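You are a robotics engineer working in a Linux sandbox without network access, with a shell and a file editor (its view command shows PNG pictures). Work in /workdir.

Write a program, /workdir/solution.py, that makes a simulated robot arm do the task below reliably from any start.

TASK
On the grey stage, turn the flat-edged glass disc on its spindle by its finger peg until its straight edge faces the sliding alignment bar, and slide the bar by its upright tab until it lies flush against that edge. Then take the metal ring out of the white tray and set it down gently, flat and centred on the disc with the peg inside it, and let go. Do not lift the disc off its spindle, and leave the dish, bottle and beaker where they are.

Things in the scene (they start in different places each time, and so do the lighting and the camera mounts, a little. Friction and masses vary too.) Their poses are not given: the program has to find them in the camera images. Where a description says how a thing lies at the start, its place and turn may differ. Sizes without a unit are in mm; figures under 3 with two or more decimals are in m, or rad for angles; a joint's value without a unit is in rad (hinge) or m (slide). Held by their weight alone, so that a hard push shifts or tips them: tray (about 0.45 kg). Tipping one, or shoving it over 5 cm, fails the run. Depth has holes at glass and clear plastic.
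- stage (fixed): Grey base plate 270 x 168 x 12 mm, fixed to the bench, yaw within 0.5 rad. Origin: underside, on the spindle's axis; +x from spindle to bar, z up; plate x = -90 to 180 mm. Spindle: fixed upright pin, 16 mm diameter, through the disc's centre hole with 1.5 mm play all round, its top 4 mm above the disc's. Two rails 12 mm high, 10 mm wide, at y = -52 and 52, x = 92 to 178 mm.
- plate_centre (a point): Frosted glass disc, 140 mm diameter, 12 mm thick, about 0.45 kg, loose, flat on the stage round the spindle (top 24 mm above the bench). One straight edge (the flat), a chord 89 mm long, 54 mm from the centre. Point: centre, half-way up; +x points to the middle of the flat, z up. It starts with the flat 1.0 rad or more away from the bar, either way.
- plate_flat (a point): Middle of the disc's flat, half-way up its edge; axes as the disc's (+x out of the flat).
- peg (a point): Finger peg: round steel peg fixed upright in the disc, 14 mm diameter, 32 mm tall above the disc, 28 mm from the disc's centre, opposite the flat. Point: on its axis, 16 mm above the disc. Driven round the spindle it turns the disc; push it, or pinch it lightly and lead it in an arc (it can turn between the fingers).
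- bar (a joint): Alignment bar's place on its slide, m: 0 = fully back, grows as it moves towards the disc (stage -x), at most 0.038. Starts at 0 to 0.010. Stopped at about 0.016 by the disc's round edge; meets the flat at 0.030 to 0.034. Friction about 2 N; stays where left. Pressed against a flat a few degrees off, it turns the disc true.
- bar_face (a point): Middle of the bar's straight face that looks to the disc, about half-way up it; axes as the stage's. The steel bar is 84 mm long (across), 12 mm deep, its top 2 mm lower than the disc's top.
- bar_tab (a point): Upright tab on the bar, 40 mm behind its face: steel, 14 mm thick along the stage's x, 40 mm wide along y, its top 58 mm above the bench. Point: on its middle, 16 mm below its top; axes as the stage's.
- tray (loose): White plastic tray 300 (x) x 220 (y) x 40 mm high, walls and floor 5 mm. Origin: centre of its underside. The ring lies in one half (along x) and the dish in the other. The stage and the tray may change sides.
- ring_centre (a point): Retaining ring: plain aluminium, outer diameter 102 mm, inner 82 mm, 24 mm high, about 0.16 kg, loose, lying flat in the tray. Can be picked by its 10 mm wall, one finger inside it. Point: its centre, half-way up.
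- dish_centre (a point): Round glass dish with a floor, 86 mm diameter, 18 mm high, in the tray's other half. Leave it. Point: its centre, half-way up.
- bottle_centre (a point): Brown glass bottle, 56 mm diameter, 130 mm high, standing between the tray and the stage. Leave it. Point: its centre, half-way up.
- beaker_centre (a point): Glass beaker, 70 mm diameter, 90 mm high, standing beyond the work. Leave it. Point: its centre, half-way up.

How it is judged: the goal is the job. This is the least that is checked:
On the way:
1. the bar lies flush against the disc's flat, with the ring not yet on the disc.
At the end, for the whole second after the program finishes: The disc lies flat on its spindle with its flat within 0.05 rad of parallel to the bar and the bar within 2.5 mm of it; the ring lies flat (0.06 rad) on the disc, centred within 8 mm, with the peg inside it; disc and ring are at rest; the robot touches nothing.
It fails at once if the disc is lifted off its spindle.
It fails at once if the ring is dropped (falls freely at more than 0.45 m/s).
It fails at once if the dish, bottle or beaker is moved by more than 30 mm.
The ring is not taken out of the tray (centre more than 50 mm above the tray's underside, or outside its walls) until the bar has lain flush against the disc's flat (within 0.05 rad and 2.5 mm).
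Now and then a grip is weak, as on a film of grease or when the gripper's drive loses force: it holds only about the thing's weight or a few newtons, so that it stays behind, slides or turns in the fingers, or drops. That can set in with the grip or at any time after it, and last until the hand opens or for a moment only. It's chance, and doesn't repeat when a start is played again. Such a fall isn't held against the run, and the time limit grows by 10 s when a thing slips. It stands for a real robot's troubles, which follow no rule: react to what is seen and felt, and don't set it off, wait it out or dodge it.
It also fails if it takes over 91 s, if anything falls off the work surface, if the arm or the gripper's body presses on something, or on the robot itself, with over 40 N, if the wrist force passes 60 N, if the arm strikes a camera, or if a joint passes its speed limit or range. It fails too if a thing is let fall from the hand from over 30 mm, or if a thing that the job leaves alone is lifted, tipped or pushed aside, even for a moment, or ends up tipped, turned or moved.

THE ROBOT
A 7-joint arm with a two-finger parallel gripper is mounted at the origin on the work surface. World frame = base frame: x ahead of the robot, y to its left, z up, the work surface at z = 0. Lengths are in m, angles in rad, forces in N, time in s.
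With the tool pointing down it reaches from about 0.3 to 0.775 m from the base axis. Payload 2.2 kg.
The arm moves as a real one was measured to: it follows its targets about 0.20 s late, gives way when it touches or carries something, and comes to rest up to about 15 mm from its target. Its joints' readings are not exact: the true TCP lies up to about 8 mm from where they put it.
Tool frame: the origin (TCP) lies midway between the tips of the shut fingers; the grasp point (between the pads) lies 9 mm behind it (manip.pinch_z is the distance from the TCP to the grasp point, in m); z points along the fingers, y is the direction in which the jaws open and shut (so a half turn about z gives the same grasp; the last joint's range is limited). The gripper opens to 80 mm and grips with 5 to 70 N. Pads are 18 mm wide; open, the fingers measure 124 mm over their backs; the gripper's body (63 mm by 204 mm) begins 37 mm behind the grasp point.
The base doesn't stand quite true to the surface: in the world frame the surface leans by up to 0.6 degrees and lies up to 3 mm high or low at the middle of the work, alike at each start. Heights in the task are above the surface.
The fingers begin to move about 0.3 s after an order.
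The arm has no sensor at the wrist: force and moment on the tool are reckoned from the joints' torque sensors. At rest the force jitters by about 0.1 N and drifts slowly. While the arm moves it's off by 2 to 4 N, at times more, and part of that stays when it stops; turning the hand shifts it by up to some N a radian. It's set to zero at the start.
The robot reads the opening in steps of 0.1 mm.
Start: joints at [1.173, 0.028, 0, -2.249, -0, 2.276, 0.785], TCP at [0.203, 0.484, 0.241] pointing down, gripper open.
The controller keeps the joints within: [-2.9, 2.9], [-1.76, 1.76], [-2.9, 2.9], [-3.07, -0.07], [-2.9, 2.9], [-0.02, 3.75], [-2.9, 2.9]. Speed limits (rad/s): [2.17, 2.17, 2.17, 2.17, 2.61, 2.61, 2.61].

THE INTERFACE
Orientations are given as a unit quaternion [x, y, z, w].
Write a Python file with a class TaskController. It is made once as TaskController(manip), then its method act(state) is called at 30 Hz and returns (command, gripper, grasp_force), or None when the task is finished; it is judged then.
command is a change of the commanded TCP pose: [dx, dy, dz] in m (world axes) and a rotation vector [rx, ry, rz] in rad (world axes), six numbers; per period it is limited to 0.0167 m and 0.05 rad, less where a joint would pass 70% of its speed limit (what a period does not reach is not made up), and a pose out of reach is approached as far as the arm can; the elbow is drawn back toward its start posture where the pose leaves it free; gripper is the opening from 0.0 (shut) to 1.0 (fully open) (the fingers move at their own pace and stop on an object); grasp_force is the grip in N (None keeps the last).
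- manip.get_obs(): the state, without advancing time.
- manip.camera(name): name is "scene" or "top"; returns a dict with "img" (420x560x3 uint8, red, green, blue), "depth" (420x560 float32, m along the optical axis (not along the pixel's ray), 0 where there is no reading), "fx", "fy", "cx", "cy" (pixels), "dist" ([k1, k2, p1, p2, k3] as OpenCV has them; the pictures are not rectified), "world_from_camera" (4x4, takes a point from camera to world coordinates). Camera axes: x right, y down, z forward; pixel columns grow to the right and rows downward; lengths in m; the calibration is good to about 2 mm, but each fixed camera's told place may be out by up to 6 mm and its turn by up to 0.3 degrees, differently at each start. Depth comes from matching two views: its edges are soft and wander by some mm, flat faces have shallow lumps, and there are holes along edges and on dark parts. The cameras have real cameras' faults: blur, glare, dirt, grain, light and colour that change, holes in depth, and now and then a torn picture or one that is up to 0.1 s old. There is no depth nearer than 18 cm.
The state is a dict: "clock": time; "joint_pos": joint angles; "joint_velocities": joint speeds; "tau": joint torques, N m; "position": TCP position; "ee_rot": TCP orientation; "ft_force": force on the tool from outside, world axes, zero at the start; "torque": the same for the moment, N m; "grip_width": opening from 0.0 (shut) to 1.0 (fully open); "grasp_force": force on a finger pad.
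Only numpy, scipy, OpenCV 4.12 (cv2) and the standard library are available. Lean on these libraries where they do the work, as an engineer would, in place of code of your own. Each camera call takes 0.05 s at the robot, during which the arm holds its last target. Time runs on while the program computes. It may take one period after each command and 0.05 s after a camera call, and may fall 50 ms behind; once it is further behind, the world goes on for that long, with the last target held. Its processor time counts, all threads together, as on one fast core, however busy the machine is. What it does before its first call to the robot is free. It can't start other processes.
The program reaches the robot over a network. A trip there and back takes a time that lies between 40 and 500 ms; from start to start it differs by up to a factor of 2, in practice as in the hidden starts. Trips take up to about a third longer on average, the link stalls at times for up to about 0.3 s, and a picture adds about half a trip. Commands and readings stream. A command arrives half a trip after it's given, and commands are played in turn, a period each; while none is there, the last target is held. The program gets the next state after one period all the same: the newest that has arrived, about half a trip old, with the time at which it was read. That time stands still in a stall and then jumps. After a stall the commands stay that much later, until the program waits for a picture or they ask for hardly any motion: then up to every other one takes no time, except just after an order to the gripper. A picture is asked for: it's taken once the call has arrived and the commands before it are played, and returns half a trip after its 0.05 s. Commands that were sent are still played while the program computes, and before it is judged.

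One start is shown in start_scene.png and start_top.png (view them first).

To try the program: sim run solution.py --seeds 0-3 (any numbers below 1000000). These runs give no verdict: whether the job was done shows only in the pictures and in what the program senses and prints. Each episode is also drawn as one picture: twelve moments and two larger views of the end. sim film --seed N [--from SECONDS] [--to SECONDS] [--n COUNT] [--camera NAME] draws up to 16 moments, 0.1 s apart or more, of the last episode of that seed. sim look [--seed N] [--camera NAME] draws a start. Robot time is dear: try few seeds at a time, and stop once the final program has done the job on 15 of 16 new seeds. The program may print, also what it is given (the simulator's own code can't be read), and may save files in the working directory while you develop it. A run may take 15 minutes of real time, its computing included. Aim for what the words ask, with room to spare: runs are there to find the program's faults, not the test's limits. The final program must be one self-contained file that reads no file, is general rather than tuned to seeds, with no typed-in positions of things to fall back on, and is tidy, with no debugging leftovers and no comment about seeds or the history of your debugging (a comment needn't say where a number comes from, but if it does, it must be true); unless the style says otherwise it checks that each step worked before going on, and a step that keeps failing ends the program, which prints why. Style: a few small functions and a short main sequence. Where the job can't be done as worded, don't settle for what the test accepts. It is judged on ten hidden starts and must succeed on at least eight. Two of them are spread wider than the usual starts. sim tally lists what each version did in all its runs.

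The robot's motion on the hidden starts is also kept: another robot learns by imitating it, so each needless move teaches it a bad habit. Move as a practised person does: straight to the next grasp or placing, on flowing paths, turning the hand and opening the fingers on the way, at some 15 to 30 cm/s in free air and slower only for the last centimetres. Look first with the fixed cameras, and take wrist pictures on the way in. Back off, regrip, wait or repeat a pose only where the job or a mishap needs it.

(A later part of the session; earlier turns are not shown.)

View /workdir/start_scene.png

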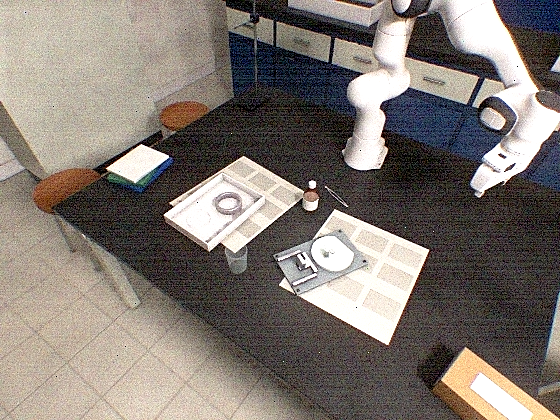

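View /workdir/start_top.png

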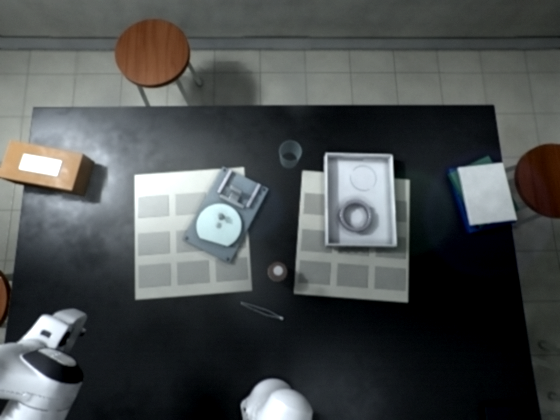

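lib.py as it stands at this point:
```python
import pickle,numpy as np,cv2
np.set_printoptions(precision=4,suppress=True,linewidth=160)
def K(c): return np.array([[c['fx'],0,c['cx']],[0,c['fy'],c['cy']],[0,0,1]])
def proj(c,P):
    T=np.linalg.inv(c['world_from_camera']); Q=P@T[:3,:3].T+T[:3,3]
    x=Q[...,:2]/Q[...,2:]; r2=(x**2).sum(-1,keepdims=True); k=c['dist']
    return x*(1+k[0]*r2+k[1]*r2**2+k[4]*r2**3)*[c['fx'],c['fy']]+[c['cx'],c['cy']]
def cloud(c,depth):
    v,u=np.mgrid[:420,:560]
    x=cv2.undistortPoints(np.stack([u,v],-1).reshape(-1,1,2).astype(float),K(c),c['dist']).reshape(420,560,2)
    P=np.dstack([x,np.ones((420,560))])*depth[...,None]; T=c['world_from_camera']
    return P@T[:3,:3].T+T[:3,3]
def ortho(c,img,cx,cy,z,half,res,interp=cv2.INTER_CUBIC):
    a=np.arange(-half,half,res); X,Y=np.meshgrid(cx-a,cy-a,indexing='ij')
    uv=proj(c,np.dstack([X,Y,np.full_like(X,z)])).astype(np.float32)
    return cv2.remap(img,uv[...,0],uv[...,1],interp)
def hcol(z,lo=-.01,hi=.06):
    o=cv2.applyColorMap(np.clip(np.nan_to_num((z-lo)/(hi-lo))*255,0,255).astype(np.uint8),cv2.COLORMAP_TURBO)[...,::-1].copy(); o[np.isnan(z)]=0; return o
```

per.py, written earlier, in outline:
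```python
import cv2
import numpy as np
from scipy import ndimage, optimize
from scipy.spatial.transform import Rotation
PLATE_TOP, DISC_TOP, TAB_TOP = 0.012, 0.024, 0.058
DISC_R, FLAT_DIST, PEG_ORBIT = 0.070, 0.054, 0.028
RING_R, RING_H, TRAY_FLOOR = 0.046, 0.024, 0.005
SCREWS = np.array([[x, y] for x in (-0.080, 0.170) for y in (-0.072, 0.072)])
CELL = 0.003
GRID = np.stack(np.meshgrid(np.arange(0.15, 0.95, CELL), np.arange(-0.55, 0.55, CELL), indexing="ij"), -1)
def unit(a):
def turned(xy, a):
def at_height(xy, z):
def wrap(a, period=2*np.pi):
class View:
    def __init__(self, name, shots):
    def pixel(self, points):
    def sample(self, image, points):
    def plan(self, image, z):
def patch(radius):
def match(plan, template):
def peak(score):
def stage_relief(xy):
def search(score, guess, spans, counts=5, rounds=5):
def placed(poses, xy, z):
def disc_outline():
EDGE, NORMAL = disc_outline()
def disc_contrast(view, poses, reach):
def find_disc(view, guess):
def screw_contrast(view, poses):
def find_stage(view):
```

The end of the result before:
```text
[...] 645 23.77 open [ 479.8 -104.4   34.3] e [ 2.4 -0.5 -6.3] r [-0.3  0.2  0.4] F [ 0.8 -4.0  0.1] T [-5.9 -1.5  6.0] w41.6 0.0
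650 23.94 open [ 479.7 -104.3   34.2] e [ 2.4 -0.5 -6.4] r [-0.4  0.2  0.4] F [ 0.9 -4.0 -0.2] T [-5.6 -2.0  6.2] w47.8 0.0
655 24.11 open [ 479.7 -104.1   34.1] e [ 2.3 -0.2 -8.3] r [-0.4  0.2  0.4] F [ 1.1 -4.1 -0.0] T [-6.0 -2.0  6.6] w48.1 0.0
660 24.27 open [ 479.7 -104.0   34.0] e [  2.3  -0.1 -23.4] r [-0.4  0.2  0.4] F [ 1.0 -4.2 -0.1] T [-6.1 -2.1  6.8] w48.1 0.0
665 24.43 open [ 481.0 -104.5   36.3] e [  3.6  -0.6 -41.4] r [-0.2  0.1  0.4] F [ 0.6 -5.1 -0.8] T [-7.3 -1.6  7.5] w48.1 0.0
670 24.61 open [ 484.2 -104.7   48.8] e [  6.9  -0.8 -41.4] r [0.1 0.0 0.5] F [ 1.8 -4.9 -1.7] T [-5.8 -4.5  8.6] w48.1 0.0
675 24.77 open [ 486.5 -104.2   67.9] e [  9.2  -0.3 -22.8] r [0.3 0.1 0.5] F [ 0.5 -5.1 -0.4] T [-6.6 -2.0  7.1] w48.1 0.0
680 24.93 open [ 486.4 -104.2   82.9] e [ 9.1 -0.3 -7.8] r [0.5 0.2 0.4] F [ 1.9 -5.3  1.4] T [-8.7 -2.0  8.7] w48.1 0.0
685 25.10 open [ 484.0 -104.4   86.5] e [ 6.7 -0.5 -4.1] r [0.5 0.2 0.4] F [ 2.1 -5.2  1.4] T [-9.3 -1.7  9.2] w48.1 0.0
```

```bash
cd /workdir; cat > v2.py <<'E'
from lib import *
log,pics=pickle.load(open('data/exp1.pkl','rb'))
rows=[]
for n in('top','scene'):
    r=[]
    for tag,st,p in pics:
        c=p[n]; u,v=proj(c,np.array([.51,-.107,.06])).astype(int)
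        im=cv2.resize(c['img'][v-65:v+45,u-55:u+55],None,fx=6,fy=6,interpolation=cv2.INTER_CUBIC)
        t=(proj(c,st['position'])-[u-55,v-65]+.5)*6; cv2.circle(im,tuple(t.astype(int)),4,(255,0,0),-1)
        r.append(im)
    rows+=[np.hstack(r[:3]),np.hstack(r[3:])]
cv2.imwrite('a.png',np.vstack(rows)[...,::-1])
E
python3 v2.py
```

View /workdir/a.png

View /workdir/pics/film_9_6.png

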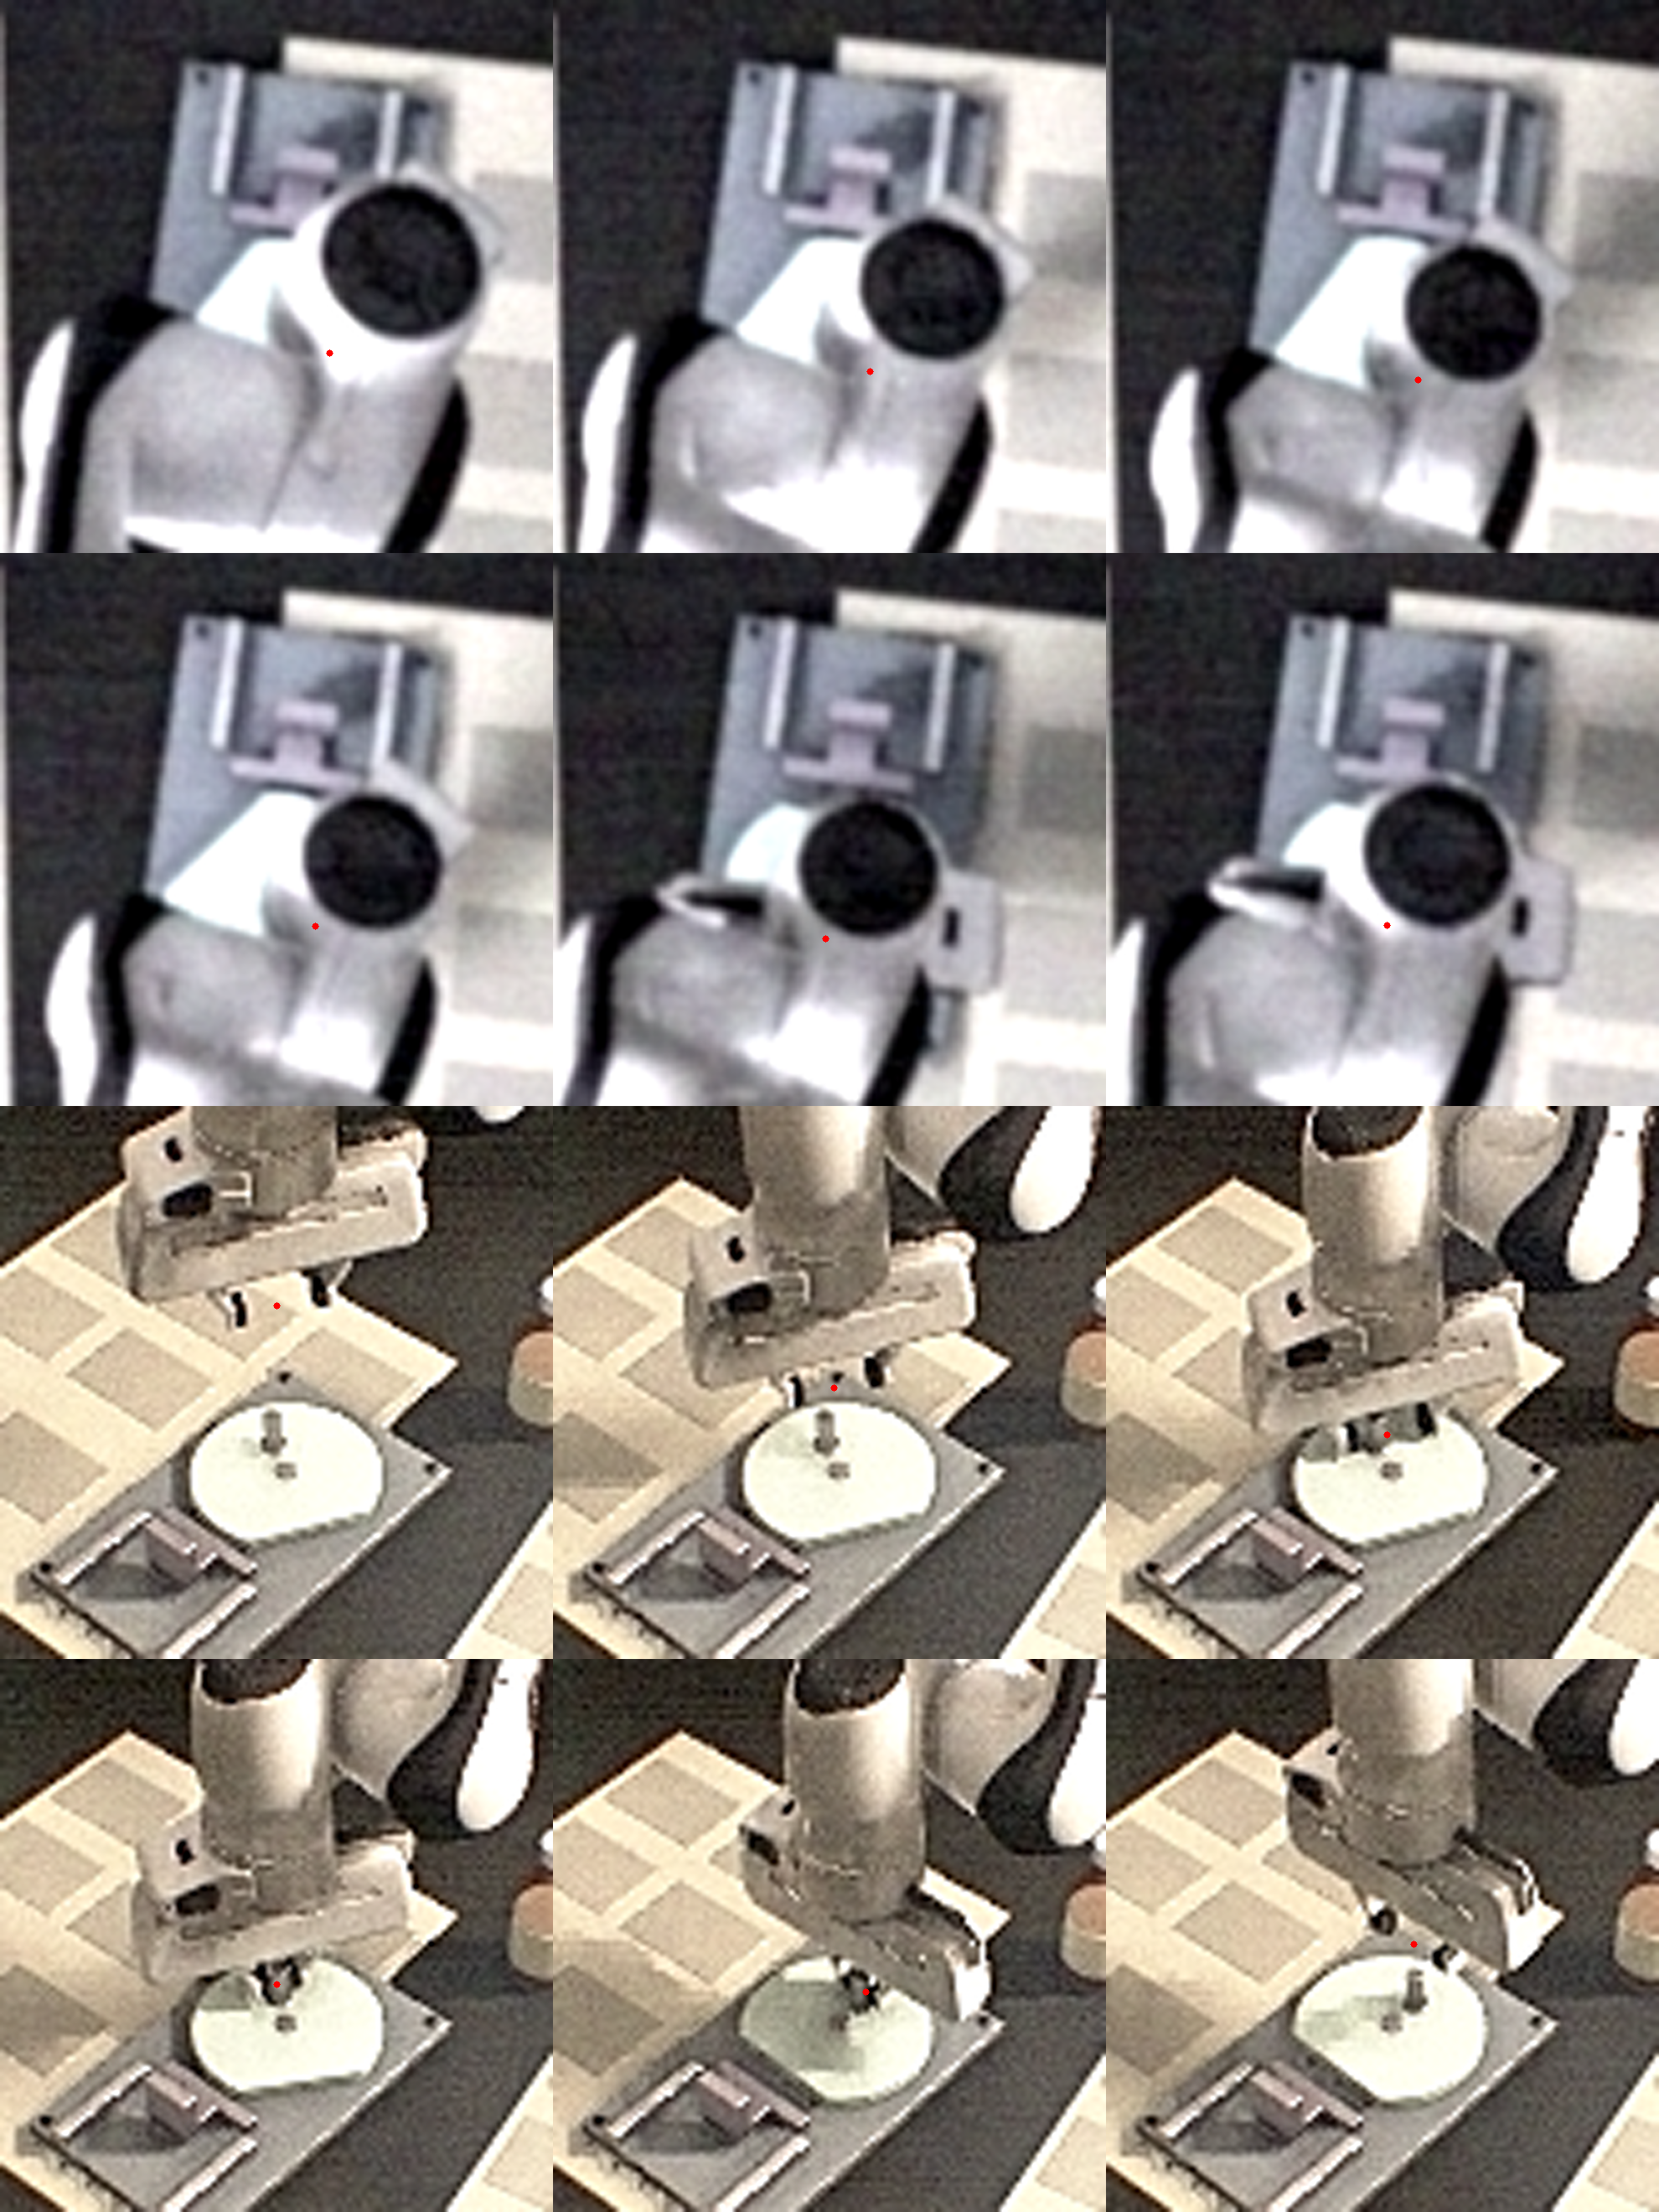

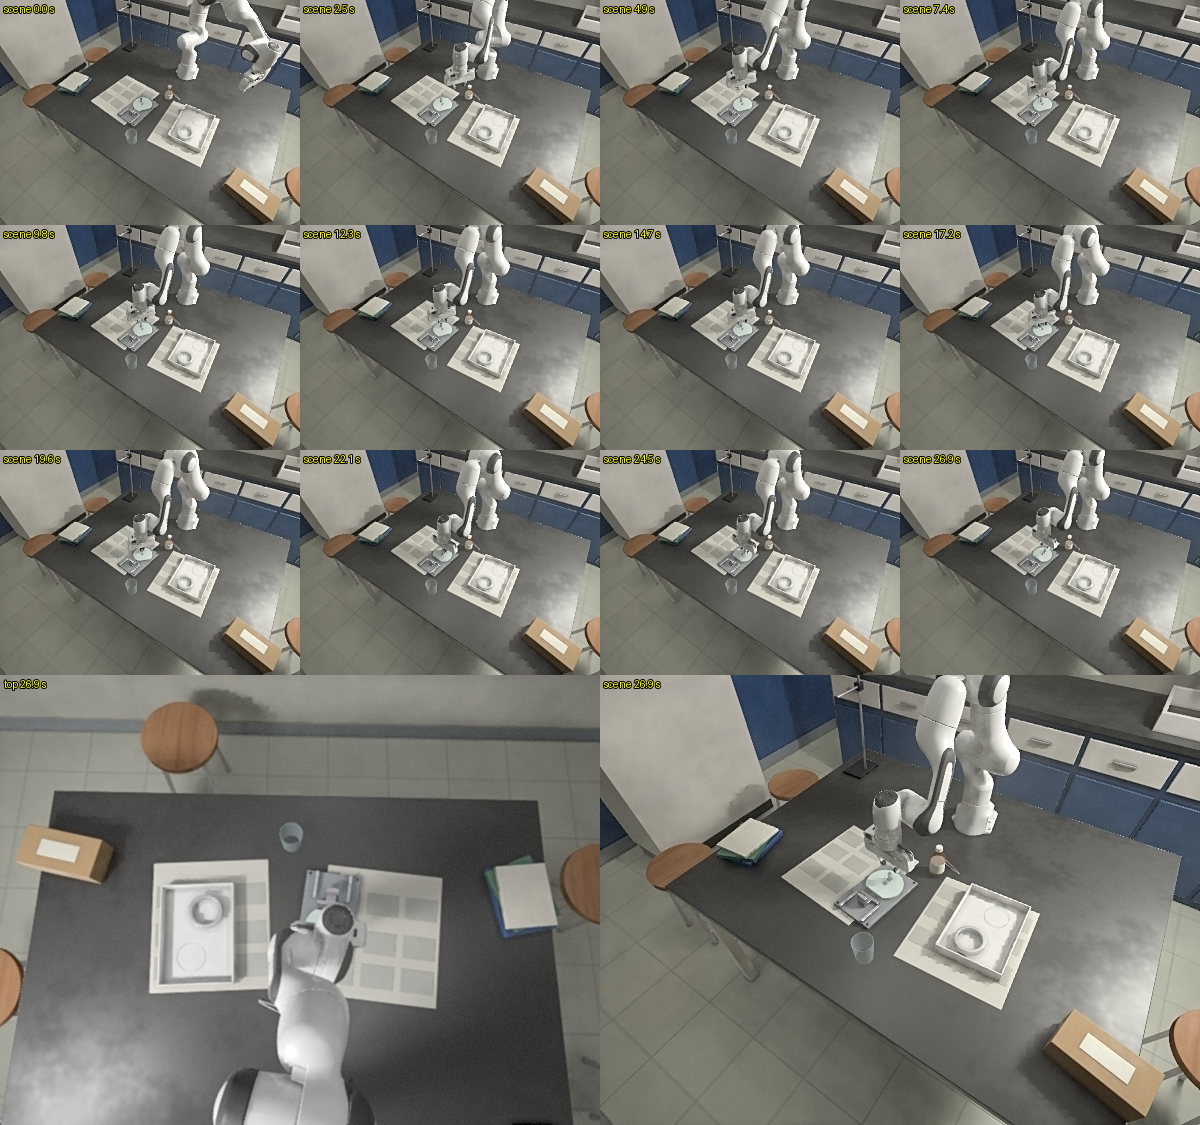

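```bash
cd /workdir; cat > t2.py <<'E'
from per import *
import pickle, lib
rows=[]
A=unit(np.arange(48)*np.pi/24)
for i in range(8):
    d=pickle.load(open(f'data/s{i}.pkl','rb')); r=[]
    for n in('top','scene'):
        v=View(n,d[n][:3]); s,c=find_ring(v,.025)
        def sc(p):
            h=v.sample(v.height,placed(np.c_[p,0*p[:,0]],np.array([A*.034,A*.046,A*.058]),.023)); return (h[:,1]-.5*h[:,0]-.5*h[:,2]).mean(-1)
        c,q=search(sc,c,[.006,.006])
        im=np.mean([x['img'] for x in d[n]],0).astype(np.uint8)
        o=lib.ortho(d[n][0],im,*c,.029,.09,.0005); o=np.clip((o.astype(int)-100)*255/155,0,255).astype(np.uint8)
        for R in(82,102):
            for a in A: cv2.circle(o,tuple((180+R*a).astype(int)),1,(255,0,0),-1)
        r.append(o); print(i,n,c,q)
    rows.append(np.hstack(r))
cv2.imwrite('a.png',np.hstack([np.vstack(rows[:4]),np.vstack(rows[4:])])[...,::-1])
log,pics=pickle.load(open('data/exp1.pkl','rb'))
rows=[]
for n in('top','scene'):
    r=[]
    for tag,st,p in pics:
        v=View(n,[p[n]]); ax=-Rotation.from_quat(st['ee_rot']).as_matrix()[:,2]
        c=st['position']+ax*.29
        r.append(lib.ortho(p[n],p[n]['img'],*c,.07,.0005))
        u=v.pixel(c).astype(int); print(n,v.cloud[u[1]-2:u[1]+3,u[0]-2:u[0]+3].mean((0,1))-st['position'],v.holes[u[1],u[0]])
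    rows.append(np.hstack(r))
cv2.imwrite('b.png',np.vstack(rows)[...,::-1])
E
python3 t2.py
```

View /workdir/a.png

View /workdir/b.png

```text
0 top [0.5848 0.2026] 0.012875455431640148
0 scene [0.5664 0.1951] 0.013643496669828892
1 top [ 0.6189 -0.1502] 0.014390085823833942
1 scene [ 0.6298 -0.1572] 0.01098647341132164
2 top [0.6878 0.1994] 0.013408523984253407
2 scene [0.6774 0.203 ] 0.014550392515957355
3 top [ 0.4631 -0.2952] 0.016298934817314148
3 scene [ 0.4637 -0.2894] 0.00864910613745451
4 top [0.6557 0.116 ] 0.013459354639053345
4 scene [0.6529 0.1177] 0.013663947582244873
5 top [ 0.5439 -0.2198] 0.013862510211765766
5 scene [ 0.5447 -0.2282] 0.009760609827935696
6 top [0.5522 0.2609] 0.01324190478771925
6 scene [0.5576 0.2626] 0.013652357272803783
7 top [ 0.5201 -0.2537] 0.015172303654253483
7 scene [ 0.5162 -0.253 ] 0.009350750595331192
top [-0.027   0.0232  0.4724] 0.0
top [0.0075 0.0034 0.3273] 0.0
top [0.0101 0.0022 0.2924] 0.0
top [0.008  0.0022 0.2929] 0.0
top [-0.0109  0.0132  0.4315] 0.0
top [0.0082 0.0006 0.2924] 0.0
scene [ 0.0099 -0.0116  0.294 ] 0.0
scene [ 0.012  -0.0107  0.2947] 0.0
scene [ 0.0073 -0.0107  0.2953] 0.0
scene [0.0339 0.0108 0.3199] 0.0
scene [ 0.0078 -0.0122  0.2929] 0.0
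scene [ 0.006  -0.0129  0.2942] 0.0
```

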